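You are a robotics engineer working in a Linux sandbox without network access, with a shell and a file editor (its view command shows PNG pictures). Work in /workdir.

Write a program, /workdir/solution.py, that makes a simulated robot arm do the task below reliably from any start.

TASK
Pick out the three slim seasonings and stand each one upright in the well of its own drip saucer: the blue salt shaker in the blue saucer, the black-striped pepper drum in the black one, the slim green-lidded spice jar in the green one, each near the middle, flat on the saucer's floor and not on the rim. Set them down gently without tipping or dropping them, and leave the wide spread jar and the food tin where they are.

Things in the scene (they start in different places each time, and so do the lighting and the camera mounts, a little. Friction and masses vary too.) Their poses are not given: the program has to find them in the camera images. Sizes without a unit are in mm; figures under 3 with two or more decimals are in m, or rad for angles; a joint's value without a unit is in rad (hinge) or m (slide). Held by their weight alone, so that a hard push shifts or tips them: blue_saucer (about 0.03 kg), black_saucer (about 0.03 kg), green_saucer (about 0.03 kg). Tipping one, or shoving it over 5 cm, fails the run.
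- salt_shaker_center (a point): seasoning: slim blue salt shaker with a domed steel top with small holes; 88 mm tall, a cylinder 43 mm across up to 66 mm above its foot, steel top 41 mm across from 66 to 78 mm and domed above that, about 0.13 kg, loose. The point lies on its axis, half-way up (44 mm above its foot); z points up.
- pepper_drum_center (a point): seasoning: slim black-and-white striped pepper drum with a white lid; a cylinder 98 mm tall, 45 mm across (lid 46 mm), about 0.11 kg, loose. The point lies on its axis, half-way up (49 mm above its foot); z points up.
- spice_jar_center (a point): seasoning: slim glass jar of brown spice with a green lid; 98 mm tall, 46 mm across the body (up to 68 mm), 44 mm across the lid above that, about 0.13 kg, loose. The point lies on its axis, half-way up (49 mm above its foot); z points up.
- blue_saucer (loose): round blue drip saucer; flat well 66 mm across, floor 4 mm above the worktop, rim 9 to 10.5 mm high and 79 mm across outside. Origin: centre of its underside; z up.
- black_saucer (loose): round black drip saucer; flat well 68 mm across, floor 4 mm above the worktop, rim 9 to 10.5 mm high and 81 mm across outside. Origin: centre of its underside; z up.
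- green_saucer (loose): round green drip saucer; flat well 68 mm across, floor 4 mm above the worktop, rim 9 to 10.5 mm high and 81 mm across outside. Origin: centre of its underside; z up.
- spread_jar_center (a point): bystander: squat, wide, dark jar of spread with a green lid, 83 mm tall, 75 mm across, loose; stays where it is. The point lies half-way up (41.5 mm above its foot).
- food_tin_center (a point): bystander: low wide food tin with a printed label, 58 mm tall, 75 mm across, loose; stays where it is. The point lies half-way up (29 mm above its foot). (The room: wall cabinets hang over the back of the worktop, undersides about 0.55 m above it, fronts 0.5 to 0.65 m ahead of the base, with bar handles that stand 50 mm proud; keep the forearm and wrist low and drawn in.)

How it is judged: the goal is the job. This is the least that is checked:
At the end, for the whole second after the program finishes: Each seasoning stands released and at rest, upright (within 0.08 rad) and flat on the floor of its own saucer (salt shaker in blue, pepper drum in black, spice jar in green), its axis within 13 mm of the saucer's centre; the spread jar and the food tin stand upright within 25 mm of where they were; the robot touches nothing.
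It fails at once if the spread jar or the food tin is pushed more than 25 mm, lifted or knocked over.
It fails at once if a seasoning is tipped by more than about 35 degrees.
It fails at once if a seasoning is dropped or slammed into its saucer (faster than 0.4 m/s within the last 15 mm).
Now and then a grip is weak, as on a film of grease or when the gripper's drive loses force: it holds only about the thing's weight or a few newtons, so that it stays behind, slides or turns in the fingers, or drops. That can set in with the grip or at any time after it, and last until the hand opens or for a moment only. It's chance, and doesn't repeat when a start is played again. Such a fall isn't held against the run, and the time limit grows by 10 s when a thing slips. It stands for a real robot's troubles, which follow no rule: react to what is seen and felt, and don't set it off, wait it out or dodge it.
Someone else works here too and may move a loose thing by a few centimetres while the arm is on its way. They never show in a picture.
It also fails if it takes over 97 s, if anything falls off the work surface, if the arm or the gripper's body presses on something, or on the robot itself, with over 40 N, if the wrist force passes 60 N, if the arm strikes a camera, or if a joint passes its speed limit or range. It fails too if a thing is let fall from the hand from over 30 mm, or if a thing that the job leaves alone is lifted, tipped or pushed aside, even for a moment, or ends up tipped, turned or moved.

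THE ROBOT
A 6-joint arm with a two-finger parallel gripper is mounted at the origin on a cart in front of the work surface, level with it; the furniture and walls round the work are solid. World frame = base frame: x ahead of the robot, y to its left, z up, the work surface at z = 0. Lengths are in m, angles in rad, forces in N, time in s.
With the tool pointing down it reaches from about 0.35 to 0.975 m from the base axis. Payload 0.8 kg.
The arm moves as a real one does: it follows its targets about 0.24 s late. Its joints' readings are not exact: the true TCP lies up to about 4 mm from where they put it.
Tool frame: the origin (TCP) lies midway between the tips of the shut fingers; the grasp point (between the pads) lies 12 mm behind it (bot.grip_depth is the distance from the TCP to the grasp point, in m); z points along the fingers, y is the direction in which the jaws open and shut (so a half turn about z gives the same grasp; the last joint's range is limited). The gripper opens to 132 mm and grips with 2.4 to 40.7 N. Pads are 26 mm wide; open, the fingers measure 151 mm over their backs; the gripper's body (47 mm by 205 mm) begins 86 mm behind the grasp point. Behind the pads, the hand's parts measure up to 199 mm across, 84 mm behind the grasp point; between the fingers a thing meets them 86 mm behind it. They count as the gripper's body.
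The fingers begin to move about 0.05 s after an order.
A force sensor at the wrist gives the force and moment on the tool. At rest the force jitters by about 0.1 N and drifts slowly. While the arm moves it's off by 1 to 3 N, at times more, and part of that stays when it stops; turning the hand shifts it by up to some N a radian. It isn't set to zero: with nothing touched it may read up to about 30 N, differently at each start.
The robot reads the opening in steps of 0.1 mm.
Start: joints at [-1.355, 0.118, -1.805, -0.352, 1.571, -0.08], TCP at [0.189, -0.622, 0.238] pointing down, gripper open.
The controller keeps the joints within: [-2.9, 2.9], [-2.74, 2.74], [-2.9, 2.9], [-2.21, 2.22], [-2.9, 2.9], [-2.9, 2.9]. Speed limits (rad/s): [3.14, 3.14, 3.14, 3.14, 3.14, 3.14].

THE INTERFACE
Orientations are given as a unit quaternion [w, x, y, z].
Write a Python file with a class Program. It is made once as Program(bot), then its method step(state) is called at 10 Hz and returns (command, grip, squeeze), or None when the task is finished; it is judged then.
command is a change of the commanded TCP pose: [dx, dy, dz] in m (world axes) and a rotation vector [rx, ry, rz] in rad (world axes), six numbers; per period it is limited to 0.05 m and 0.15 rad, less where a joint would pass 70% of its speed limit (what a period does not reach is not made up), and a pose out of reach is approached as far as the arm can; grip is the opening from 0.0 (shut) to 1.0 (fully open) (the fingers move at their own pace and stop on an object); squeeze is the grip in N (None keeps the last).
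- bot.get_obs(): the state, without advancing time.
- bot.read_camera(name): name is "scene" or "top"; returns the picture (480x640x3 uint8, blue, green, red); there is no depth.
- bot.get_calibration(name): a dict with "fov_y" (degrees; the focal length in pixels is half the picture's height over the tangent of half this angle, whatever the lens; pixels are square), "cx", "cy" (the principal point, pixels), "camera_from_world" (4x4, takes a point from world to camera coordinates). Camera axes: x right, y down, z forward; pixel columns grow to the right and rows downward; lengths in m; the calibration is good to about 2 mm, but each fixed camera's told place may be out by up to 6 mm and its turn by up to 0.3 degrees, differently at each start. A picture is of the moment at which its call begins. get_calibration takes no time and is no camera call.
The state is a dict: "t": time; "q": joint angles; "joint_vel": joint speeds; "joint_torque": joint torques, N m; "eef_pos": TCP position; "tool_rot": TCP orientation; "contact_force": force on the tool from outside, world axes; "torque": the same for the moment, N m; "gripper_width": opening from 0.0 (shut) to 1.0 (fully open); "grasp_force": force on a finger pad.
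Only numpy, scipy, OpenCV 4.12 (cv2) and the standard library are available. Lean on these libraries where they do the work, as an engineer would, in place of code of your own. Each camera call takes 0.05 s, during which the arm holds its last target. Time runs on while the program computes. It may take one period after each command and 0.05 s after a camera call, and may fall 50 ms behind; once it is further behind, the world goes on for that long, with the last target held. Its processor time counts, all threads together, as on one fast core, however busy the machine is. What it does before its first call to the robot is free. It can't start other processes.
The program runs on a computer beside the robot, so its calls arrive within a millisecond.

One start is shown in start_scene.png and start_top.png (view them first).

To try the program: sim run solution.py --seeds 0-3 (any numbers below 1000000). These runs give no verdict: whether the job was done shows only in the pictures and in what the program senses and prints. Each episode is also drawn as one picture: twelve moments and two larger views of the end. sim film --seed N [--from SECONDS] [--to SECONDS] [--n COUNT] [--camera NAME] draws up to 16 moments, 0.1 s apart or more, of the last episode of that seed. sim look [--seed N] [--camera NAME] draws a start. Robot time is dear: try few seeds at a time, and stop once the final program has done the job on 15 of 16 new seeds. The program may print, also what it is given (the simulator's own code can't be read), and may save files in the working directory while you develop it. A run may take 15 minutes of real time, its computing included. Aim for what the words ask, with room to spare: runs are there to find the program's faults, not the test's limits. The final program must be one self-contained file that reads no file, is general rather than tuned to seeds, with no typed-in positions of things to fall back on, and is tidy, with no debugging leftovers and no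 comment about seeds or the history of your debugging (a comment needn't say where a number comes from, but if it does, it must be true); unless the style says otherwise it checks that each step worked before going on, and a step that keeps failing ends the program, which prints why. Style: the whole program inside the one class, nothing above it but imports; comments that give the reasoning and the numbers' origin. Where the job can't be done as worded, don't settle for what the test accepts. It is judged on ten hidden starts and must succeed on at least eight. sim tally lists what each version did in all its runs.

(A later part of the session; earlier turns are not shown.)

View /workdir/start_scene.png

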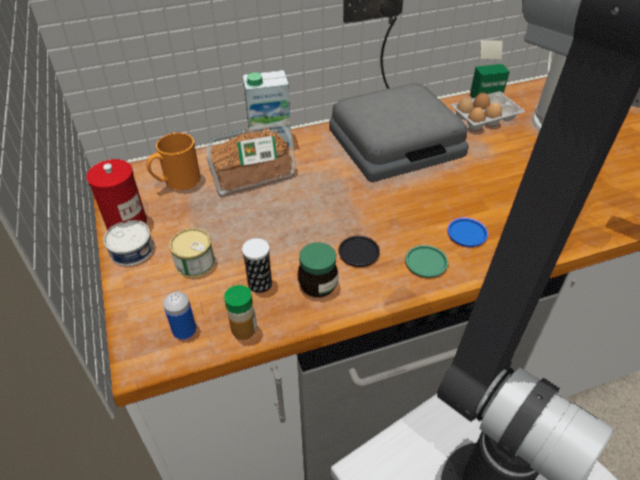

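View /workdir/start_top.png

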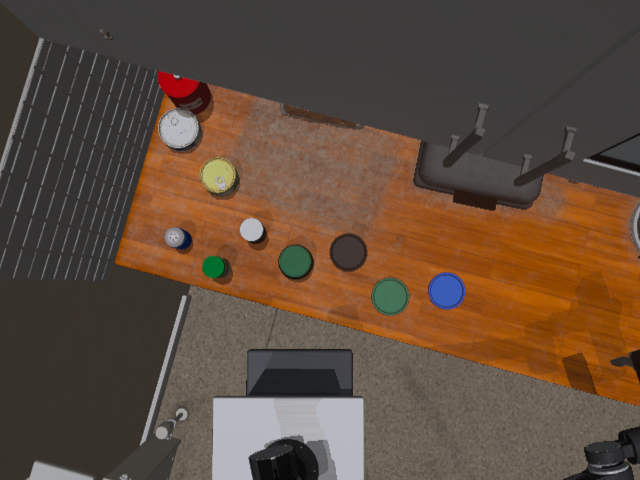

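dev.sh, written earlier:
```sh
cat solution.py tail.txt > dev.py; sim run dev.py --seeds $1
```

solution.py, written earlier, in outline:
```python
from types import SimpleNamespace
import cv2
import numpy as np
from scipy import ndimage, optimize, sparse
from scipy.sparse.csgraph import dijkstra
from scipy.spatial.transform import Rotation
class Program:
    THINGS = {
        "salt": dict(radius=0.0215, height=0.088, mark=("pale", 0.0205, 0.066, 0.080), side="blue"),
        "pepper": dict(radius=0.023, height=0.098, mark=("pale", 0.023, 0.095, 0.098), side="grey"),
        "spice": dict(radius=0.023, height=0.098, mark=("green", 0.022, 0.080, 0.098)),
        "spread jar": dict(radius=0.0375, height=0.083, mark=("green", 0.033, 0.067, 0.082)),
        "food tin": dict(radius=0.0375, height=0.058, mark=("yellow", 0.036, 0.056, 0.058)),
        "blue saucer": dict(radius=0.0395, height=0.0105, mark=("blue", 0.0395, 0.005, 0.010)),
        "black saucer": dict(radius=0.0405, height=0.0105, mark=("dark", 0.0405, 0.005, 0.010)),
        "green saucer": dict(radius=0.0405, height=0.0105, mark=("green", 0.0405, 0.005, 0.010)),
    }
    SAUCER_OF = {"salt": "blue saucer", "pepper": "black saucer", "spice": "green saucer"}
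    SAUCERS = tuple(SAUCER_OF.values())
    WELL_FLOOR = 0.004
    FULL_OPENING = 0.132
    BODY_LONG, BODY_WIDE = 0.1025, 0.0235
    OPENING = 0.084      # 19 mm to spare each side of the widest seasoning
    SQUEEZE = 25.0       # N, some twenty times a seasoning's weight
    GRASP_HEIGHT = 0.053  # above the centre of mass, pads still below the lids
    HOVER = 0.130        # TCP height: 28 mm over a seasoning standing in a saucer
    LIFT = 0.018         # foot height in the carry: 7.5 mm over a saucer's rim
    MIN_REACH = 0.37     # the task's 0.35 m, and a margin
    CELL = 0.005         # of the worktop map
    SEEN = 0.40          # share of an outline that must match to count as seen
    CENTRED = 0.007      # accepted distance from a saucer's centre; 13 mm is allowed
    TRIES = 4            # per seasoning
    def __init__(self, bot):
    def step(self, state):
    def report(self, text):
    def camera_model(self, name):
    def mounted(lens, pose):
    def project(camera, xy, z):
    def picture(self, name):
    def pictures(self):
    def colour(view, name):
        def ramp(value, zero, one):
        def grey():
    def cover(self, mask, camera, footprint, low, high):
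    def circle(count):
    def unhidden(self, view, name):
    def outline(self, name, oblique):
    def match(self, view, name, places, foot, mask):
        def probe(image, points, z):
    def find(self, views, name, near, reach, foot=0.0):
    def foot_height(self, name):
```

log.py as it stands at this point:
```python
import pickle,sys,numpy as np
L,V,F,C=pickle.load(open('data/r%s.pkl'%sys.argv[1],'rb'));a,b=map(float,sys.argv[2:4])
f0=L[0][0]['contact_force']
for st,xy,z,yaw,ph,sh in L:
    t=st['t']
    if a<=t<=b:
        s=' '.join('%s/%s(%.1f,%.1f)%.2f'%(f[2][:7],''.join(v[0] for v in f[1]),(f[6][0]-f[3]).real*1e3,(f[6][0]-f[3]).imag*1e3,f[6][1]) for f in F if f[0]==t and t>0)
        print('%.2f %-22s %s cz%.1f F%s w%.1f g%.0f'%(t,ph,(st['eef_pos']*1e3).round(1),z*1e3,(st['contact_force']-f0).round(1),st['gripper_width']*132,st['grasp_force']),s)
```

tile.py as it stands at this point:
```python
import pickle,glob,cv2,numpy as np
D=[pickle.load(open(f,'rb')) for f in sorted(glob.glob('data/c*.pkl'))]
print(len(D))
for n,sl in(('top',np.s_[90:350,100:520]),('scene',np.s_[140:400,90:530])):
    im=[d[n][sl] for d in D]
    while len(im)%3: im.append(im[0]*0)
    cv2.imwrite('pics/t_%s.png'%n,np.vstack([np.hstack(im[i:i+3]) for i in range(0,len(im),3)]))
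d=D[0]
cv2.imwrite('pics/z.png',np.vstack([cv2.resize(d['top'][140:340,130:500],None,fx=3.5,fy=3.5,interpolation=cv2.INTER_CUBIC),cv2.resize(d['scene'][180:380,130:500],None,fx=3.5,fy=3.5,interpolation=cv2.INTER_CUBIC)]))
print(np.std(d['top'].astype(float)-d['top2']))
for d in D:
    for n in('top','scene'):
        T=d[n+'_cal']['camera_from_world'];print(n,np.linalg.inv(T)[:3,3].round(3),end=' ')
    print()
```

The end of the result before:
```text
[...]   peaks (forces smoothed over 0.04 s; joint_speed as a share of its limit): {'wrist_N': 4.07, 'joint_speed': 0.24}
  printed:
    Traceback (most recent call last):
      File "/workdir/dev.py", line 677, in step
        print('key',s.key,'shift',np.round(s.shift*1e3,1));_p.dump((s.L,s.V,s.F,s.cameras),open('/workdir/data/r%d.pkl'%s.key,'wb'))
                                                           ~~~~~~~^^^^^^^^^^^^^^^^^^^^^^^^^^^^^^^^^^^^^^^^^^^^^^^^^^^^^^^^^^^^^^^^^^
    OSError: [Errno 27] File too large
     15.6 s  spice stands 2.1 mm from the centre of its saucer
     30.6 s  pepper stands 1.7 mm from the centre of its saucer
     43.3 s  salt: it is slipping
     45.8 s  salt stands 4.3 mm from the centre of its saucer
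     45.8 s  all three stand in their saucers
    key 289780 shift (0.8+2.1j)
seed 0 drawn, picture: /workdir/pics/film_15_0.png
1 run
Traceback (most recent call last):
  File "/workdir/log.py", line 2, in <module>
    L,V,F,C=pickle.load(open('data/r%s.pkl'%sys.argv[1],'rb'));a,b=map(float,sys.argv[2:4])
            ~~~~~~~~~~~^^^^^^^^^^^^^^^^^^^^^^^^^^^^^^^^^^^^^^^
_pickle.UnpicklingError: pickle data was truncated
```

```bash
cd /workdir; sed -i "s/cv2.imencode('.png',(v.image-10).astype(np.uint8),\[16,0\])\[1\] if 0 else (v.image-10).astype(np.uint8)/cv2.imencode('.jpg',(v.image-10).astype(np.uint8),[1,95,7,0x111111])[1]/" tail.txt; rm data/r*.pkl; bash dev.sh 0-1; python3 log.py 289780 0 16;python3 log.py 289780 31 50
```

View /workdir/pics/film_15_0.png

```text
seed 0: ran (46.38 s, 0.58 s of it while the program computed)
  peaks (forces smoothed over 0.04 s; joint_speed as a share of its limit): {'wrist_N': 4.03, 'joint_speed': 0.24}
  printed:
     15.2 s  spice stands 2.1 mm from the centre of its saucer
     29.9 s  pepper stands 1.8 mm from the centre of its saucer
     42.4 s  salt: it is slipping
     44.9 s  salt stands 4.4 mm from the centre of its saucer
     44.9 s  all three stand in their saucers
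    key 289780 shift (0.8+2.1j)
seed 1: ran (43.91 s, 0.36 s of it while the program computed)
  peaks (forces smoothed over 0.04 s; joint_speed as a share of its limit): {'wrist_N': 3.39, 'joint_speed': 0.27}
  printed:
     16.1 s  spice stands 3.0 mm from the centre of its saucer
     28.7 s  pepper stands 1.8 mm from the centre of its saucer
     42.5 s  salt stands 2.1 mm from the centre of its saucer
     42.5 s  all three stand in their saucers
    key 363172 shift (-0.9-2j)
seed 0 drawn, picture: /workdir/pics/film_17_0.png
seed 1 drawn, picture: /workdir/pics/film_17_1.png
2 run
0.00 pick/travel/move       [ 187.5 -613.8  228.6] cz238.0 F[0. 0. 0.] w132.0 g0 
0.73 pick/travel/move       [ 187.3 -612.7  227.1] cz237.7 F[-0.3  0.5 -1.2] w127.5 g0 
0.83 pick/travel/move       [ 187.5 -613.8  228.8] cz236.9 F[-0.3  0.1  0.1] w109.7 g0 
0.93 pick/travel/move       [ 187.3 -613.   227.7] cz235.6 F[-0.2  0.6 -1.5] w90.2 g0 
1.03 pick/travel/move       [ 187.9 -615.2  232.1] cz233.9 F[ 0.1  0.5 -0.2] w84.8 g0 
1.13 pick/travel/move       [ 188.2 -614.8  237.2] cz231.7 F[-0.1  0.2 -0.2] w84.1 g0 
1.23 pick/travel/move       [ 193.6 -606.9  236.4] cz229.1 F[-0.1  0.2 -0.6] w84.0 g0 
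1.33 pick/travel/move       [ 201.1 -595.5  234.5] cz226.2 F[-0.8  0.3 -0.7] w84.0 g0 
1.43 pick/travel/move       [ 205.8 -582.9  232.9] cz222.9 F[-0.1 -0.5 -0.6] w84.0 g0 
1.53 pick/travel/move       [ 214.3 -566.6  230.4] cz219.3 F[-0.6  0.6 -0.8] w84.0 g0 
1.63 pick/travel/move       [ 222.7 -548.5  227.9] cz215.5 F[-0.1  0.1  0.2] w84.0 g0 
1.73 pick/travel/move       [ 232.3 -528.1  225. ] cz211.4 F[ 0.3  0.7 -0.5] w84.0 g0 
1.83 pick/travel/move       [ 242.8 -505.7  221.7] cz207.1 F[-0.3  0.3 -0.5] w84.0 g0 
1.93 pick/travel/move       [ 254.2 -481.5  218.2] cz202.7 F[ 0.5  0.3 -0.2] w84.0 g0 
2.03 pick/travel/move       [ 266.3 -455.9  214.4] cz198.1 F[ 0.5  0.6 -0.3] w84.0 g0 
2.13 pick/travel/move       [ 278.9 -428.9  210.4] cz193.5 F[-0.7  0.3 -0. ] w84.0 g0 
2.23 pick/travel/move       [ 292.1 -400.8  206.2] cz188.8 F[-0.4  0.7 -0.2] w84.0 g0 
2.33 pick/travel/move       [ 305.7 -371.8  201.7] cz184.0 F[-0.1  1.4 -0.3] w84.0 g0 
2.43 pick/travel/move       [ 319.6 -342.1  197.1] cz179.2 F[-0.   0.5 -1.3] w84.0 g0 
2.53 pick/travel/move       [ 333.6 -312.   192.5] cz174.5 F[-2.2  0.1 -0.3] w84.0 g0 
2.63 pick/travel/move       [ 347.8 -281.6  187.7] cz169.9 F[-0.5  0.1 -0.5] w84.0 g0 
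2.73 pick/travel/move       [ 361.9 -251.2  182.9] cz165.3 F[ 0.2  1.  -1.7] w84.0 g0 
2.83 pick/travel/move       [ 376.  -220.9  178.2] cz160.9 F[-0.2  1.  -0.5] w84.0 g0 
2.93 pick/travel/move       [ 389.7 -190.7  173.7] cz156.6 F[-0.3  0.7 -0.6] w84.0 g0 
3.03 pick/travel/move       [ 404.  -161.1  171.2] cz152.5 F[-0.  -0.4  1. ] w84.0 g0 
3.13 pick/travel/move       [ 417.4 -131.3  167.1] cz148.7 F[-0.7  0.3 -0.5] w84.0 g0 
3.23 pick/travel/move       [ 429.2 -101.5  161.5] cz145.1 F[ 0.1 -0.3 -0.6] w84.0 g0 
3.33 pick/travel/move       [437.9 -70.8 153. ] cz141.8 F[-0.5 -0.  -1.4] w84.0 g0 
3.43 pick/travel/move       [447.3 -47.6 147.8] cz138.9 F[-0.8  0.2  0.1] w84.0 g0 
3.53 pick/travel/move       [458.2 -24.2 145.1] cz136.3 F[ 0.2  0.3 -1.5] w84.0 g0 
3.63 pick/travel/move       [467.5  -0.9 141.7] cz134.1 F[-1.2  0.4 -1.7] w84.0 g0 
3.73 pick/travel/move       [476.   18.4 138.9] cz132.4 F[-0.7  0.2 -0.4] w84.0 g0 
3.83 pick/travel/move       [483.5  35.6 136.3] cz131.1 F[-0.1  0.1 -0.2] w84.0 g0 
3.93 pick/travel/move       [489.9  50.4 134.1] cz130.3 F[-1.2  0.8 -1.1] w84.0 g0 
4.03 pick/travel/move       [496.8  60.9 132.9] cz130.0 F[-1.   0.5 -0.2] w84.0 g0 
4.13 pick/travel/settle/wait [502.8  68.4 132.3] cz130.0 F[-0.4 -0.6 -0.5] w84.0 g0 
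4.23 pick/travel/settle/wait [506.4  72.8 131.2] cz130.0 F[-0.5  0.  -0.4] w84.0 g0 
4.33 pick/travel/settle/wait [508.6  74.9 130.7] cz130.0 F[-0.8  0.3 -0.6] w84.0 g0 
4.43 pick/move              [509.7  75.7 130.5] cz126.2 F[-0.8  0.3 -0.6] w84.0 g0 salt/ts(-0.0,0.0)0.92 pepper/ts(0.0,-0.0)0.96 spice/ts(-0.1,0.4)0.92 spread /ts(-0.6,0.0)0.91 food ti/ts(2.8,-0.6)0.68 food ti/ts(2.8,-0.6)0.68
4.63 pick/move              [510.5  76.1 130.3] cz116.2 F[-0.7  0.2 -0.5] w84.0 g0 spice/s(0.0,-0.0)0.92
4.78 pick/move              [511.4  76.4 129.1] cz102.0 F[-1.  -0.  -0.6] w84.0 g0 spice/s(0.0,0.0)0.92
4.93 pick/move              [514.6  76.7 125.9] cz85.8 F[-0.6  0.5 -0.4] w84.0 g0 spice/s(-0.0,-0.0)0.92
5.08 pick/move              [514.   76.8 114. ] cz69.5 F[-0.8  0.  -1.1] w84.0 g0 spice/s(0.0,0.0)0.92
5.23 pick/move              [512.2  76.7  97.6] cz55.3 F[-0.6 -0.3 -0.4] w84.0 g0 spice/s(0.0,-0.0)0.92
5.38 pick/move              [511.4  76.7  81.1] cz45.3 F[-0.9  0.4 -0.5] w84.0 g0 spice/s(-0.0,-0.0)0.93
5.53 pick/move              [511.2  76.7  66. ] cz41.5 F[-0.6 -0.  -0.3] w84.0 g0 spice/s(-0.0,0.0)0.93
5.68 pick/settle/wait       [510.9  76.6  53.7] cz41.5 F[-0.3  0.4 -0.1] w84.0 g0 spice/s(-0.0,-0.0)0.93
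5.83 pick/settle/wait       [510.8  76.6  46.2] cz41.5 F[-0.5  0.1 -0.7] w84.0 g0 
5.93 pick/settle/wait       [510.7  76.7  43.9] cz41.5 F[-0.4  0.4 -0.4] w84.0 g0 
6.03 pick/wait              [510.9  76.8  43.1] cz41.5 F[-0.5  0.3 -0.4] w84.0 g0 spice/s(-0.7,0.3)0.92
6.18 pick/wait              [510.8  76.7  42.4] cz41.5 F[-0.7  0.3 -0.4] w79.5 g0 
6.28 pick/wait              [510.8  76.7  42.2] cz41.5 F[-0.8  0.3 -0.6] w61.8 g0 
6.38 pick/wait              [510.8  77.3  42.3] cz41.5 F[-0.3  0.3 -0.8] w45.5 g25 
6.48 deliver/move           [510.8  77.1  42.3] cz44.4 F[-0.8  0.2 -0.1] w45.5 g25 spice/s(-1.4,-1.5)0.90
6.63 deliver/move           [510.8  77.1  42.3] cz50.9 F[-0.7  0.3 -0.1] w45.5 g25 
6.73 deliver/move           [510.8  77.1  42.3] cz57.3 F[-0.4  0.2  0.3] w45.5 g25 
6.83 deliver/move           [508.7  76.7  42.4] cz60.3 F[-0.3  0.1 -0.7] w45.5 g25 
6.93 deliver/settle/wait    [505.6  76.1  44.4] cz60.3 F[-1.1  0.3 -2.4] w45.5 g25 
7.03 deliver/settle/wait    [506.5  76.3  50.4] cz60.3 F[-0.  -0.2 -1.4] w45.5 g25 
7.13 deliver/settle/wait    [505.2  76.3  52.8] cz60.3 F[-1.2  0.4 -2.1] w45.5 g25 
7.23 deliver/settle/wait    [507.3  76.4  56.4] cz60.3 F[-0.6  0.7 -2.1] w45.5 g25 
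7.33 deliver/carry          [509.1  76.5  58.8] cz60.3 F[-0.5  0.1 -2.1] w45.5 g25 spice/s(0.3,0.3)0.90
7.48 deliver/carry          [509.7  76.6  59.7] cz60.3 F[-0.6  0.2 -2.2] w45.5 g25 spice/s(0.4,0.1)0.91
7.63 deliver/carry          [511.6  76.8  61.3] cz60.3 F[-0.8  0.4 -2.2] w45.5 g25 spice/s(0.4,0.1)0.91
7.78 deliver/carry          [516.2  73.   64.2] cz60.3 F[-0.4  0.7 -2. ] w45.5 g25 spice/s(0.1,0.2)0.91
7.93 deliver/carry          [522.1  66.6  64.6] cz60.3 F[-0.9  1.3 -1.6] w45.5 g25 green s/t(0.2,-0.2)0.89
8.08 deliver/carry          [530.1  55.5  64.8] cz60.3 F[-0.5  0.7 -1.8] w45.5 g25 spice/s(0.0,0.2)0.90
8.23 deliver/carry          [537.1  40.6  63.7] cz60.3 F[-0.5  0.5 -1.4] w45.5 g25 spice/s(0.0,0.2)0.90
8.38 deliver/carry          [540.8  22.9  61.9] cz60.3 F[-0.7  0.2 -1.6] w45.5 g25 spice/s(0.0,0.2)0.90
8.53 deliver/carry          [542.1   4.2  61. ] cz60.3 F[-0.5  0.8 -2.4] w45.5 g25 green s/t(0.0,0.0)0.89
8.68 deliver/carry          [542.5 -14.3  60.7] cz60.3 F[-0.4 -0.  -2.4] w45.5 g25 spice/s(0.2,0.3)0.90
8.83 deliver/carry          [542.1 -31.9  60.7] cz60.3 F[-0.5  0.5 -2.5] w45.5 g25 spice/s(-0.1,0.3)0.91
8.98 deliver/carry          [540.7 -49.4  60.7] cz60.3 F[-0.6  0.1 -1.5] w45.5 g25 spice/s(-0.2,0.3)0.91
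9.13 deliver/carry          [537.3 -67.   61.6] cz60.3 F[ 0.3  0.  -1.4] w45.5 g25 green s/t(0.1,0.2)0.68 green s/t(0.1,0.2)0.68
9.28 deliver/carry          [525.5 -83.1  60.4] cz60.3 F[-0.3  0.2 -2.3] w45.5 g25 spice/s(-0.0,0.5)0.90
9.43 deliver/carry          [513.8 -97.2  60.9] cz60.3 F[-0.2  0.6 -1.6] w45.5 g25 spice/s(-0.4,0.6)0.91
9.58 deliver/carry          [ 500.8 -109.1   60.9] cz60.3 F[-0.2  0.3 -2.1] w45.5 g25 spice/s(-0.4,0.8)0.91
9.73 deliver/carry          [ 488.4 -119.4   61. ] cz60.3 F[-0.4  0.2 -2.2] w45.5 g25 green s/t(-1.8,1.5)0.28 green s/t(-1.8,1.5)0.28
9.88 deliver/carry          [ 477.9 -124.7   61. ] cz60.3 F[-0.6  0.  -2.1] w45.5 g25 spice/s(-0.3,0.9)0.91
10.03 deliver/carry          [ 470.4 -123.7   60.9] cz60.3 F[-0.3  1.1 -2.5] w45.5 g25 spice/s(-0.5,0.4)0.91
10.18 deliver/carry          [ 462.9 -126.4   60.9] cz60.3 F[-0.4  0.7 -2.2] w45.5 g25 spice/s(-0.5,0.8)0.91
10.33 deliver/carry/settle/wait [ 457.6 -126.6   60.8] cz60.3 F[-0.3  0.3 -2.2] w45.5 g25 green s/t(-1.7,-0.2)0.19 green s/t(-1.7,-0.2)0.19
10.48 deliver/set_down/settle/wait [ 455.2 -126.    60.8] cz60.3 F[-0.2  0.4 -2. ] w45.5 g25 green s/ts(0.4,-0.1)0.55 green s/ts(0.4,-0.1)0.55 spice/s(-0.4,0.9)0.91
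10.68 deliver/set_down/rest_force/wait [ 454.3 -125.8   60.8] cz60.3 F[-0.3  0.4 -1.9] w45.5 g25 
10.78 deliver/set_down/rest_force/wait [ 454.2 -125.8   60.8] cz60.3 F[-0.4  0.2 -1.9] w45.5 g25 
10.88 deliver/set_down       [ 454.1 -125.8   60.7] cz59.3 F[-0.4  0.4 -1.8] w45.5 g25 
10.98 deliver/set_down       [ 454.1 -125.8   60.7] cz58.3 F[-0.2  0.4 -2. ] w45.5 g25 
11.08 deliver/set_down       [ 454.1 -125.8   60.7] cz57.3 F[-0.4  0.3 -2.1] w45.5 g25 
11.18 deliver/set_down       [ 454.4 -125.9   60.9] cz56.3 F[-0.5  0.4 -2.1] w45.5 g25 
11.28 deliver/set_down       [ 454.7 -126.    61.1] cz55.3 F[-0.6  0.3 -2. ] w45.5 g25 
11.38 deliver/set_down       [ 454.9 -126.1   60.3] cz54.3 F[-0.6  0.2 -1.9] w45.5 g25 
11.48 deliver/set_down       [ 454.4 -125.8   58.4] cz53.3 F[-0.5  0.4 -2.4] w45.5 g25 
11.58 deliver/set_down       [ 454.3 -125.8   56.9] cz52.3 F[-0.5  0.4 -2. ] w45.5 g25 
11.68 deliver/set_down       [ 454.2 -125.8   55.5] cz51.3 F[-0.4  0.2 -1.7] w45.5 g25 
11.78 deliver/set_down       [ 454.1 -125.7   54.2] cz50.3 F[-0.2  0.2 -1.9] w45.5 g25 
11.88 deliver/set_down       [ 454.1 -125.7   53.1] cz49.3 F[-0.5  0.2 -2.1] w45.5 g25 
11.98 deliver/set_down       [ 454.1 -125.7   52. ] cz48.3 F[-0.2  0.3 -1.9] w45.5 g25 
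12.08 deliver/set_down       [ 454.1 -125.7   51. ] cz47.3 F[-0.3  0.3 -2. ] w45.5 g25 
12.18 deliver/set_down       [ 454.1 -125.7   50. ] cz46.3 F[-0.3  0.4 -1.9] w45.5 g25 
12.28 deliver/set_down       [ 454.1 -125.7   49. ] cz45.3 F[-0.5  0.4 -2. ] w45.5 g25 
12.38 deliver/set_down       [ 454.1 -125.7   48. ] cz44.3 F[-0.6  0.6 -1.9] w45.5 g25 
12.48 deliver/set_down       [ 454.1 -125.7   47. ] cz43.3 F[-0.5  0.5 -1.8] w45.5 g25 
12.58 deliver/set_down       [ 454.2 -125.8   46.1] cz42.3 F[-0.7  0.5 -1.2] w45.5 g25 
12.68 deliver/set_down       [ 455.2 -126.    46.1] cz46.1 F[-1.   0.3  0.2] w45.5 g25 
12.78 let_go/wait            [ 456.1 -126.2   46. ] cz46.1 F[-1.1  0.6  1.8] w45.5 g25 
12.88 let_go/wait            [ 455.6 -126.    45.5] cz46.1 F[-0.4  0.5 -0.3] w49.9 g0 
12.98 let_go/wait            [ 453.8 -125.5   44.1] cz46.1 F[-0.5  0.3 -0.4] w67.8 g0 
13.08 let_go/move            [ 453.6 -125.5   44. ] cz52.3 F[-0.1  0.3 -0.1] w81.6 g0 
13.18 let_go/move            [ 452.9 -125.2   43.9] cz67.8 F[-0.4  0.5 -0.7] w83.7 g0 
13.28 let_go/move            [ 452.4 -125.1   46.3] cz88.0 F[-0.3  0.2 -1. ] w83.9 g0 
13.38 let_go/move            [ 449.8 -124.1   51.5] cz108.2 F[-0.2  0.4 -1.2] w84.0 g0 
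13.48 let_go/move            [ 448.1 -123.4   62.7] cz123.8 F[-1.3  0.8 -1.1] w84.0 g0 
13.58 let_go/move            [ 449.3 -123.9   79.8] cz130.0 F[-0.5  0.3 -0.6] w84.0 g0 
13.68 let_go/wait            [ 450.  -124.2   97.2] cz130.0 F[-0.   0.4 -0.3] w84.0 g0 
13.78 let_go/wait            [ 450.5 -124.3  111.1] cz130.0 F[-0.5  0.2  0.3] w84.0 g0 
13.88 inspect/travel/move    [ 450.4 -124.3  119.2] cz130.0 F[-0.9  0.2 -0.5] w84.0 g0 
13.98 inspect/travel/move    [ 451.3 -124.6  124.1] cz130.0 F[-0.8  0.4  0.2] w84.0 g0 
14.08 inspect/travel/move    [ 452.2 -125.   126.9] cz130.0 F[-0.5  0.5 -0.1] w84.0 g0 
14.18 inspect/travel/move    [ 452.3 -125.2  128.4] cz130.0 F[-0.7 -0.3 -0.4] w84.0 g0 
14.28 inspect/travel/move    [ 454.  -117.2  129.8] cz130.0 F[-0.5 -0.1 -0.7] w84.0 g0 
14.38 inspect/travel/move    [ 458.1 -102.3  133. ] cz130.0 F[-0.2 -0.9 -0.3] w84.0 g0 
14.48 inspect/travel/move    [462.5 -80.3 135.7] cz130.0 F[-0.7  0.2 -0. ] w84.0 g0 
14.58 inspect/travel/move    [465.7 -52.7 136.6] cz130.0 F[ 0.   0.2 -1. ] w84.0 g0 
14.68 inspect/travel/move    [467.9 -22.7 136.5] cz130.0 F[-0.5  0.3 -0.3] w84.0 g0 
14.78 inspect/travel/move    [468.6   7.5 136.5] cz130.0 F[-0.5  0.4  0.7] w84.0 g0 
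14.88 inspect/travel/settle/wait [466.9  36.8 134. ] cz130.0 F[-0.9 -0.5 -1.2] w84.0 g0 
14.98 inspect/travel/settle/wait [465.   55.5 131.8] cz130.0 F[-1.   0.6 -1.1] w84.0 g0 
15.08 inspect/travel/settle/wait [466.1  66.4 132.4] cz130.0 F[-0.9  1.6 -0.2] w84.0 g0 
15.18 pick/travel/move       [466.6  67.5 131.7] cz130.0 F[-0.5  0.5 -0.5] w84.0 g0 spice/ts(-0.3,0.5)0.96 salt/ts(0.0,-0.0)0.92 pepper/ts(-0.0,0.0)0.96 spice/ts(0.0,-0.0)0.96 spread /ts(-0.2,-0.1)0.81 food ti/ts(-2.7,0.7)0.69 food ti/ts(-2.7,0.7)0.69 blue sa/ts(0.0,0.0)0.98 black s/ts(0.0,0.0)0.96 green s/ts(-0.5,0.1)0.90
15.38 pick/travel/move       [467.1  68.  130.8] cz130.0 F[-0.5  0.1 -0.5] w84.0 g0 
15.48 pick/travel/move       [467.2  68.2 130.5] cz130.0 F[-0.7  0.2 -0.4] w84.0 g0 
15.58 pick/travel/move       [467.9  67.9 130.3] cz130.0 F[-0.6 -0.2 -0.5] w84.0 g0 
15.68 pick/travel/move       [470.3  70.7 130.3] cz130.0 F[ 0.3 -2.8 -0.8] w84.0 g0 
15.78 pick/travel/move       [472.7  95.  130.5] cz130.0 F[-0.1  1.4 -0.4] w84.0 g0 
15.88 pick/travel/move       [477.2 113.9 130.5] cz130.0 F[ 0.2 -0.2 -0.7] w84.0 g0 
15.98 pick/travel/move       [481.8 142.4 130.7] cz130.0 F[-0.4  0.1 -0.3] w84.0 g0 
31.03 pick/travel/settle/wait [424.4 121.8 130.6] cz130.0 F[-0.7  0.2 -0.9] w84.0 g0 
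31.13 pick/travel/settle/wait [422.3 140.  130.4] cz130.0 F[-0.6  0.  -0.4] w84.0 g0 
31.23 pick/travel/settle/wait [421.3 150.4 130.4] cz130.0 F[-0.2  1.1 -0.6] w84.0 g0 
31.33 pick/move              [421.5 152.8 130.4] cz126.2 F[-0.6  0.2 -0.2] w84.0 g0 salt/ts(-0.6,0.1)0.75
31.53 pick/move              [421.8 154.3 130.4] cz116.2 F[-0.5  0.3 -0.1] w84.0 g0 salt/s(-0.0,0.0)0.75
31.68 pick/move              [422.8 155.  129.4] cz102.0 F[-0.8  0.3 -0.3] w84.0 g0 salt/s(0.0,-0.0)0.75
31.83 pick/move              [426.3 155.8 126.6] cz85.8 F[-0.5  0.6 -0.1] w84.0 g0 salt/s(0.1,-0.0)0.76
31.98 pick/move              [424.7 155.2 113.5] cz69.5 F[-1.   0.3 -0.6] w84.0 g0 salt/s(-0.1,0.0)0.75
32.13 pick/move              [423.8 154.9  98. ] cz55.3 F[-1.   0.4 -0.1] w84.0 g0 salt/s(-0.1,0.0)0.75
32.28 pick/move              [423.8 154.8  82.2] cz45.3 F[-0.6  0.2 -0.8] w84.0 g0 salt/s(-0.1,-0.0)0.75
32.43 pick/move              [423.9 154.9  67.2] cz41.5 F[-1.  -0.3 -0.3] w84.0 g0 salt/s(0.1,0.0)0.75
32.58 pick/settle/wait       [423.7 154.9  54.9] cz41.5 F[-0.6  0.4 -0.3] w84.0 g0 salt/s(-0.1,-0.0)0.75
32.73 pick/settle/wait       [422.7 154.7  46.7] cz41.5 F[-0.5  0.3 -0.4] w84.0 g0 
32.83 pick/settle/wait       [422.5 154.6  44.2] cz41.5 F[-0.7  0.2 -0.3] w84.0 g0 
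32.93 pick/wait              [422.4 154.6  43.2] cz41.5 F[-0.7  0.1 -0.2] w84.0 g0 salt/s(-0.1,0.1)0.75
33.08 pick/wait              [422.2 154.6  42.5] cz41.5 F[-0.7  0.3 -0.2] w79.5 g0 
33.18 pick/wait              [422.1 154.6  42.3] cz41.5 F[-0.6  0.4 -0.1] w61.8 g0 
33.28 pick/wait              [422.  154.5  42.1] cz41.5 F[-0.5  0.4 -0. ] w42.4 g25 
33.38 deliver/move           [422.  154.5  42.1] cz44.4 F[-0.9  0.2  0.1] w42.3 g25 salt/s(-0.5,0.2)0.73
33.53 deliver/move           [422.1 154.5  42.1] cz50.8 F[-0.8  0.1  0.3] w42.3 g25 
33.63 deliver/move           [422.  154.6  42.1] cz57.2 F[-0.3  0.3  0.3] w42.3 g25 
33.73 deliver/move           [419.3 154.1  42.3] cz60.1 F[-0.6  0.4 -1.7] w42.3 g25 
33.83 deliver/settle/wait    [417.7 153.5  45.6] cz60.1 F[-0.2  0.1 -1.8] w42.3 g25 
33.93 deliver/settle/wait    [417.2 153.4  50.3] cz60.1 F[-0.6 -0.  -1.5] w42.3 g25 
34.03 deliver/settle/wait    [417.6 153.5  53.8] cz60.1 F[-0.9 -0.  -1.3] w42.3 g25 
34.13 deliver/settle/wait    [419.9 154.   57.5] cz60.1 F[-0.6  0.  -1.4] w42.3 g25 
34.23 deliver/carry          [420.4 154.5  58.8] cz60.1 F[-0.6  0.2 -1.7] w42.3 g25 salt/s(0.0,0.2)0.73
34.38 deliver/carry          [421.1 154.7  59.8] cz60.1 F[-0.7  0.1 -1.5] w42.3 g25 salt/s(-0.1,0.1)0.73
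34.53 deliver/carry          [422.4 155.1  60.9] cz60.1 F[-1.1  0.5 -1.6] w42.3 g25 salt/s(-0.1,0.1)0.73
34.68 deliver/carry          [426.6 152.1  63.1] cz60.1 F[-0.7  0.3 -1.3] w42.3 g25 salt/s(-0.0,0.1)0.72
34.83 deliver/carry          [432.8 145.3  63.3] cz60.1 F[-0.6  1.1 -1.2] w42.3 g25 blue sa/t(-0.1,-0.0)0.98
34.98 deliver/carry          [441.9 135.7  63.3] cz60.1 F[-0.9 -0.2 -2.2] w42.3 g25 salt/s(0.1,0.5)0.70
35.13 deliver/carry          [453.2 123.8  63.3] cz60.1 F[ 0.1 -0.6 -1.1] w42.3 g25 salt/s(-0.1,0.8)0.68
35.28 deliver/carry          [465.4 112.3  63.3] cz60.1 F[-1.2  0.4 -0.8] w42.3 g25 salt/s(0.4,1.4)0.65
35.43 deliver/carry          [478.1  99.6  63.4] cz60.1 F[-0.7 -0.4 -1.6] w42.3 g25 blue sa/t(-0.0,-0.0)0.98
35.58 deliver/carry          [491.1  86.1  62.5] cz60.1 F[ 0.4 -0.1 -1.6] w42.3 g25 salt/s(-0.0,0.9)0.57
35.73 deliver/carry          [504.2  70.8  61.6] cz60.1 F[-0.6  0.7 -1.5] w42.3 g25 salt/s(-0.3,0.6)0.56
35.88 deliver/carry          [517.5  57.   61.3] cz60.1 F[-0.5  0.2 -1.2] w42.3 g25 salt/s(-0.5,0.7)0.56
36.03 deliver/carry          [529.5  43.9  60.9] cz60.1 F[-0.4  0.7 -1.1] w42.3 g25 blue sa/t(0.0,0.0)0.98
36.18 deliver/carry          [540.3  30.7  60.7] cz60.1 F[-0.7  0.6 -1.8] w42.3 g25 salt/s(-0.8,0.7)0.55
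36.33 deliver/carry          [547.6  16.2  60.7] cz60.1 F[-0.3  0.3 -1.4] w42.3 g25 salt/s(-0.2,1.0)0.55
36.48 deliver/carry          [550.8  -3.3  60.6] cz60.1 F[ 0.3  0.4 -1.7] w42.3 g25 salt/s(-0.3,1.1)0.57
36.63 deliver/carry          [551.8 -22.6  60.5] cz60.1 F[-0.2  0.4 -1.7] w42.3 g25 blue sa/t(0.0,-0.0)0.98
36.78 deliver/carry          [552.3 -39.6  60.5] cz60.1 F[-0.5  0.9 -1.6] w42.3 g25 salt/s(-0.1,1.6)0.59
36.93 deliver/carry          [552.5 -56.9  60.6] cz60.1 F[-0.2  1.3 -1.8] w42.3 g25 salt/s(-0.4,1.5)0.61
37.08 deliver/carry          [552.6 -74.5  60.6] cz60.1 F[-0.4 -0.1 -1.2] w42.3 g25 salt/s(-0.4,1.7)0.62
37.23 deliver/carry          [552.7 -92.2  60.6] cz60.1 F[-0.3  0.3 -1.5] w42.3 g25 blue sa/t(0.0,0.0)0.98
37.38 deliver/carry          [ 552.6 -110.1   60.6] cz60.1 F[-0.1  0.2 -1.2] w42.3 g25 salt/s(-0.7,1.5)0.62
37.53 deliver/carry          [ 551.4 -128.    60.6] cz60.1 F[-0.3  0.  -2.1] w42.3 g25 salt/s(-0.9,1.4)0.62
37.68 deliver/carry          [ 547.5 -145.6   60.6] cz60.1 F[-0.4  0.4 -1.5] w42.3 g25 salt/s(-0.2,1.9)0.61
37.83 deliver/carry          [ 542.6 -163.2   60.7] cz60.1 F[-0.3  0.6 -1.4] w42.3 g25 blue sa/t(-0.0,-0.0)0.98
37.98 deliver/carry          [ 532.7 -178.7   60.7] cz60.1 F[ 0.3  0.3 -1.6] w42.3 g25 salt/s(-0.6,1.5)0.40
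38.13 deliver/carry          [ 519.4 -192.4   60.3] cz60.1 F[-0.8  0.4 -1.5] w42.3 g25 salt/s(-1.1,0.3)0.47
38.28 deliver/carry          [ 506.5 -205.2   60.6] cz60.1 F[-0.7  0.9 -2.1] w42.3 g25 salt/s(-0.9,1.1)0.56
38.43 deliver/carry          [ 493.9 -217.5   60.8] cz60.1 F[-0.2 -0.3 -1.4] w42.3 g25 blue sa/t(-0.8,-0.2)0.79
38.58 deliver/carry          [ 481.9 -229.9   60.8] cz60.1 F[-0.6  0.7 -1.9] w42.3 g25 salt/s(-1.4,1.9)0.68
38.73 deliver/carry          [ 470.6 -243.2   60.7] cz60.1 F[-0.1  1.  -1.7] w42.3 g25 salt/s(-0.7,2.3)0.62
38.88 deliver/carry          [ 459.5 -257.3   60.7] cz60.1 F[-0.7  0.1 -1.6] w42.3 g25 salt/s(-0.8,2.0)0.55
39.03 deliver/carry          [ 447.7 -271.4   60.7] cz60.1 F[ 0.1  0.3 -2.2] w42.3 g25 blue sa/t(-0.6,-0.6)0.24 blue sa/t(-0.6,-0.6)0.24
39.18 deliver/carry          [ 435.2 -285.1   60.6] cz60.1 F[-1.1  0.8 -1.7] w42.3 g25 salt/s(-2.2,1.4)0.57
39.33 deliver/carry          [ 422.6 -298.2   60.6] cz60.1 F[-0.6  1.1 -1.3] w42.3 g25 salt/s(-2.1,1.4)0.59
39.48 deliver/carry          [ 410.7 -310.6   60.6] cz60.1 F[-1.   0.5 -1.5] w42.3 g25 salt/s(-1.5,1.8)0.62
39.63 deliver/carry          [ 401.8 -320.2   60.6] cz60.1 F[ 0.2  0.6 -1.3] w42.3 g25 blue sa/t(5.0,2.0)0.20 blue sa/t(5.0,2.0)0.20
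39.78 deliver/carry          [ 398.1 -324.1   60.6] cz60.1 F[-0.4  0.3 -1.7] w42.3 g25 salt/s(-2.2,1.4)0.66
39.93 deliver/carry          [ 393.9 -328.9   60.6] cz60.1 F[-0.1  0.4 -1.4] w42.3 g25 salt/s(0.3,3.6)0.61
40.08 deliver/carry          [ 389.7 -333.6   60.6] cz60.1 F[-0.6  0.2 -1.9] w42.3 g25 salt/s(-11.8,30.6)0.59
40.23 deliver/set_down/settle/wait [ 388.7 -334.8   60.6] cz60.1 F[-0.4  0.5 -1.7] w42.3 g25 
40.33 deliver/set_down/rest_force/wait [ 389.1 -334.5   60.6] cz60.1 F[-0.1  0.6 -1.9] w42.3 g25 
40.43 deliver/set_down/rest_force/wait [ 389.8 -333.8   60.6] cz60.1 F[-0.3  0.5 -1.6] w42.3 g25 
40.53 deliver/set_down       [ 389.8 -333.8   60.6] cz59.1 F[-0.2  0.5 -1.5] w42.3 g25 
40.63 deliver/set_down       [ 389.5 -334.    60.6] cz58.1 F[-0.4  0.6 -1.5] w42.3 g25 
40.73 deliver/set_down       [ 389.6 -334.3   60.8] cz57.1 F[-0.4  0.4 -1.4] w42.3 g25 
40.83 deliver/set_down       [ 390.  -334.5   61.1] cz56.1 F[-0.5  0.6 -1.7] w42.3 g25 
40.93 deliver/set_down       [ 390.7 -334.6   61.5] cz55.1 F[-0.5  0.7 -1.5] w42.3 g25 
41.03 deliver/set_down       [ 391.1 -334.7   60.8] cz54.1 F[-0.5  0.5 -1.4] w42.3 g25 
41.13 deliver/set_down       [ 390.5 -333.8   58.4] cz53.1 F[-0.6  0.6 -1.5] w42.3 g25 
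41.23 deliver/set_down       [ 390.3 -333.5   56.7] cz52.1 F[-0.3  0.3 -1.6] w42.3 g25 
41.33 deliver/set_down       [ 390.3 -333.5   55.4] cz51.1 F[-0.2  0.5 -1.5] w42.3 g25 
41.43 deliver/set_down       [ 390.2 -333.4   54. ] cz50.1 F[-0.1  0.5 -1.8] w42.3 g25 
41.53 deliver/set_down       [ 390.2 -333.4   52.9] cz49.1 F[-0.3  0.4 -1.5] w42.3 g25 
41.63 deliver/set_down       [ 390.2 -333.4   51.9] cz48.1 F[-0.3  0.6 -1.7] w42.3 g25 
41.73 deliver/set_down       [ 390.2 -333.4   50.8] cz47.1 F[-0.4  0.6 -1.5] w42.3 g25 
41.83 deliver/set_down       [ 390.2 -333.4   49.9] cz46.1 F[-0.4  0.4 -1.5] w42.3 g25 
41.93 deliver/set_down       [ 390.2 -333.4   48.9] cz45.1 F[-0.2  0.4 -1.4] w42.3 g25 
42.03 deliver/set_down       [ 390.2 -333.4   47.9] cz44.1 F[-0.3  0.4 -1.6] w42.3 g25 
42.13 deliver/set_down       [ 390.2 -333.4   46.9] cz43.1 F[-0.2  0.2 -1.6] w42.3 g25 
42.23 deliver/set_down       [ 390.6 -333.8   46.4] cz42.1 F[-0.   0.4 -0.8] w42.3 g25 
42.33 deliver/set_down       [ 391.2 -334.5   46.4] cz46.4 F[-1.1  1.   1.8] w42.3 g25 
42.43 let_go/wait            [ 391.8 -335.1   46.4] cz46.4 F[-1.5  1.6  3.9] w42.3 g25 
42.53 let_go/wait            [ 391.4 -334.4   45.5] cz46.4 F[-0.3 -0.1 -0.3] w46.8 g0 
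42.63 let_go/wait            [ 389.4 -332.4   43.5] cz46.4 F[-0.4  0.4 -0.6] w64.7 g0 
42.73 let_go/move            [ 389.7 -332.7   43.8] cz52.6 F[-0.2  0.3 -0. ] w80.7 g0 
42.83 let_go/move            [ 388.8 -331.8   43. ] cz68.1 F[-0.1  0.5 -0.9] w83.6 g0 
42.93 let_go/move            [ 388.7 -331.6   45.7] cz88.2 F[-0.2  0.5 -0.7] w83.9 g0 
43.03 let_go/move            [ 386.8 -329.7   51.2] cz108.3 F[-0.2  0.8 -0.6] w84.0 g0 
43.13 let_go/move            [ 386.2 -329.    63.1] cz123.8 F[-0.7  0.6 -1.2] w84.0 g0 
43.23 let_go/move            [ 387.1 -330.    80.4] cz130.0 F[-0.3  0.3  0.1] w84.0 g0 
43.33 let_go/wait            [ 387.6 -330.4   97.8] cz130.0 F[-0.4  0.4  0.4] w84.0 g0 
43.43 let_go/wait            [ 387.9 -330.8  111.8] cz130.0 F[-0.3  0.  -0. ] w84.0 g0 
43.53 inspect/travel/move    [ 388.  -330.9  120. ] cz130.0 F[-0.5  0.5 -0.2] w84.0 g0 
43.63 inspect/travel/move    [ 388.6 -331.5  124.7] cz130.0 F[-0.1  0.3 -0.3] w84.0 g0 
43.73 inspect/travel/move    [ 389.1 -332.1  127.2] cz130.0 F[-0.5  0.7 -0.3] w84.0 g0 
43.83 inspect/travel/move    [ 388.9 -332.3  128.5] cz130.0 F[-0.7 -0.  -0.3] w84.0 g0 
43.93 inspect/travel/move    [ 393.5 -326.4  129.9] cz130.0 F[-0.7 -0.1 -0.6] w84.0 g0 
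44.03 inspect/travel/move    [ 403.  -315.6  133. ] cz130.0 F[-0.5 -0.3  0.1] w84.0 g0 
44.13 inspect/travel/move    [ 415.6 -299.   135.8] cz130.0 F[-0.5  0.5 -0. ] w84.0 g0 
44.23 inspect/travel/move    [ 429.3 -276.4  136.3] cz130.0 F[ 0.5  0.4 -0.1] w84.0 g0 
44.33 inspect/travel/move    [ 443.8 -251.   136.2] cz130.0 F[-1.7  0.2 -1.3] w84.0 g0 
44.43 inspect/travel/move    [ 458.1 -224.3  136.3] cz130.0 F[-0.7  1.9 -0.7] w84.0 g0 
44.53 inspect/travel/move    [ 470.6 -197.3  135.7] cz130.0 F[0.5 0.7 0.3] w84.0 g0 
44.63 inspect/travel/settle/wait [ 480.9 -170.1  133. ] cz130.0 F[ 0.8 -0.1 -1.3] w84.0 g0 
44.73 inspect/travel/settle/wait [ 487.  -158.1  133. ] cz130.0 F[-0.6 -0.1 -0.7] w84.0 g0 
44.83 inspect/travel/settle/wait [ 492.7 -147.   132.7] cz130.0 F[ 0.1  2.3 -0.6] w84.0 g0 
44.93                        [ 492.7 -147.9  131.5] cz130.0 F[-0.   0.7 -0.8] w84.0 g0 salt/ts(-1.8,2.6)0.94 salt/ts(-0.0,-0.0)0.94 pepper/ts(-0.1,0.1)0.98 spice/ts(-0.4,0.6)0.85 spread /ts(0.7,-0.4)0.92 food ti/ts(0.0,0.0)0.69 food ti/ts(0.0,0.0)0.69 blue sa/ts(1.0,-0.3)0.87 black s/ts(0.3,-0.3)0.75 green s/ts(-0.0,0.3)0.59 green s/ts(-0.0,0.3)0.59
```

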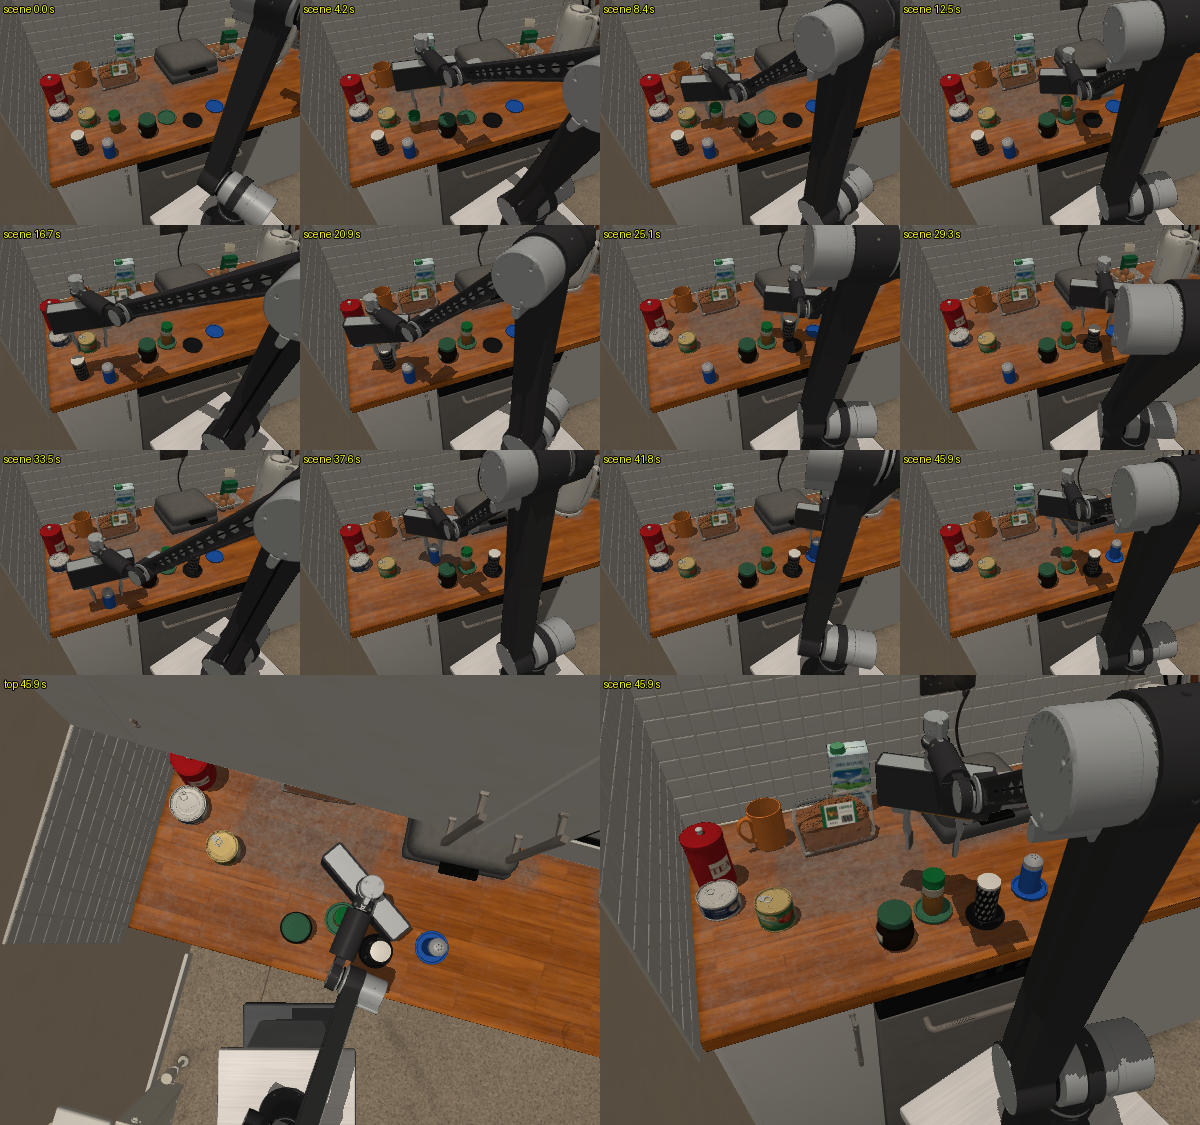

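```bash
cd /workdir; cat > fr.py <<'E'
import pickle,sys,numpy as np,cv2
from solution import Program as P
L,V,F,C=pickle.load(open('data/r%s.pkl'%sys.argv[1],'rb'));a,b=map(float,sys.argv[2:4]);cam=sys.argv[4] if len(sys.argv)>4 else 'scene'
V=[v for v in V if a<=v[0]<=b and v[1]==cam]
V=[V[i] for i in sorted(set(np.linspace(0,len(V)-1,15).astype(int)))]
o=[]
for t,n,j,xy,z,yaw,pl,h in V:
    im=cv2.copyMakeBorder(cv2.imdecode(j,1),80,80,80,80,0);u,v=map(int,P.project(C[n],xy,.05))
    c=cv2.resize(im[v+10:v+150,u+10:u+150],None,fx=2.5,fy=2.5,interpolation=cv2.INTER_CUBIC);cv2.putText(c,'%.2f'%t,(3,15),0,.5,(0,255,255));o.append(c)
while len(o)%5:o.append(o[0]*0)
cv2.imwrite('pics/z.png',np.vstack([np.hstack(o[i:i+5]) for i in range(0,len(o),5)]))
E
python3 fr.py 289780 37.5 45; bash dev.sh 2-7
```

View /workdir/pics/z.png

```text
seed 2: ran (47.56 s, 0.76 s of it while the program computed)
  peaks (forces smoothed over 0.04 s; joint_speed as a share of its limit): {'wrist_N': 3.2, 'joint_speed': 0.24}; upsets: ['salt_shaker was moved 19 mm at 3.6 s']
  printed:
      4.6 s  salt: things have moved, aiming again
     15.6 s  salt stands 0.9 mm from the centre of its saucer
     30.1 s  pepper stands 2.1 mm from the centre of its saucer
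     46.1 s  spice stands 4.5 mm from the centre of its saucer
     46.1 s  all three stand in their saucers
    key 255718 shift (-0.6-1.9j)
seed 3: ran (62.98 s, 0.83 s of it while the program computed)
  peaks (forces smoothed over 0.04 s; joint_speed as a share of its limit): {'wrist_N': 5.43, 'joint_speed': 0.24}; upsets: ['salt_shaker was moved 25 mm at 3.2 s']
  printed:
     13.7 s  pepper stands 3.8 mm from the centre of its saucer
     20.0 s  salt: the grip has gone weak
     22.2 s  salt stands 372.0 mm from the centre of its saucer
     29.1 s  salt: the grip has gone weak
     31.4 s  salt stands 372.9 mm from the centre of its saucer
     44.3 s  salt stands 3.3 mm from the centre of its saucer
     61.5 s  spice stands 6.4 mm from the centre of its saucer
     61.5 s  all three stand in their saucers
    key 348081 shift (0.2+3.2j)
seed 4: ran (42.64 s, 0.54 s of it while the program computed)
  peaks (forces smoothed over 0.04 s; joint_speed as a share of its limit): {'wrist_N': 4.6, 'joint_speed': 0.24}
  printed:
     16.1 s  pepper stands 1.9 mm from the centre of its saucer
     29.1 s  spice stands 4.0 mm from the centre of its saucer
     41.2 s  salt stands 0.6 mm from the centre of its saucer
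     41.2 s  all three stand in their saucers
    key 332154 shift (0.6+0.7j)
seed 5: ran (43.69 s, 0.69 s of it while the program computed)
  peaks (forces smoothed over 0.04 s; joint_speed as a share of its limit): {'wrist_N': 2.48, 'joint_speed': 0.24}
  printed:
     13.6 s  spice stands 3.0 mm from the centre of its saucer
     25.6 s  pepper stands 1.9 mm from the centre of its saucer
     42.2 s  salt stands 3.5 mm from the centre of its saucer
     42.2 s  all three stand in their saucers
    key 336782 shift (0.4-1.8j)
seed 6: ran (58.44 s, 0.69 s of it while the program computed)
  peaks (forces smoothed over 0.04 s; joint_speed as a share of its limit): {'wrist_N': 2.78, 'joint_speed': 0.24}
  printed:
     16.6 s  salt stands 2.2 mm from the centre of its saucer
     31.5 s  spice stands 6.8 mm from the centre of its saucer
     46.1 s  pepper stands 3.6 mm from the centre of its saucer
     57.0 s  spice stands 3.7 mm from the centre of its saucer
     57.0 s  all three stand in their saucers
    key 618191 shift (-2.3-0.4j)
seed 7: ran (78.5 s, 0.9 s of it while the program computed)
  peaks (forces smoothed over 0.04 s; joint_speed as a share of its limit): {'wrist_N': 3.01, 'joint_speed': 0.26}
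  printed:
     13.0 s  salt: it is slipping
     15.4 s  salt stands 8.5 mm from the centre of its saucer
     17.0 s  salt: things have moved, aiming again
     27.1 s  salt stands 7.4 mm from the centre of its saucer
     29.3 s  salt: moved or touched on the way down, aiming again
     30.4 s  salt: things have moved, aiming again
     40.1 s  salt stands 11.7 mm from the centre of its saucer
     41.7 s  salt: things have moved, aiming again
     47.9 s  salt: it is slipping
     50.5 s  salt stands 3.1 mm from the centre of its saucer
     60.6 s  pepper: it is slipping
     63.0 s  pepper stands 3.1 mm from the centre of its saucer
     77.1 s  spice stands 4.1 mm from the centre of its saucer
     77.1 s  all three stand in their saucers
    key 572430 shift (-5.1-1.5j)
seed 2 drawn, picture: /workdir/pics/film_23_2.png
seed 3 drawn, picture: /workdir/pics/film_23_3.png
seed 4 drawn, picture: /workdir/pics/film_23_4.png
seed 5 drawn, picture: /workdir/pics/film_23_5.png
seed 6 drawn, picture: /workdir/pics/film_23_6.png
seed 7 drawn, picture: /workdir/pics/film_23_7.png
6 run
```

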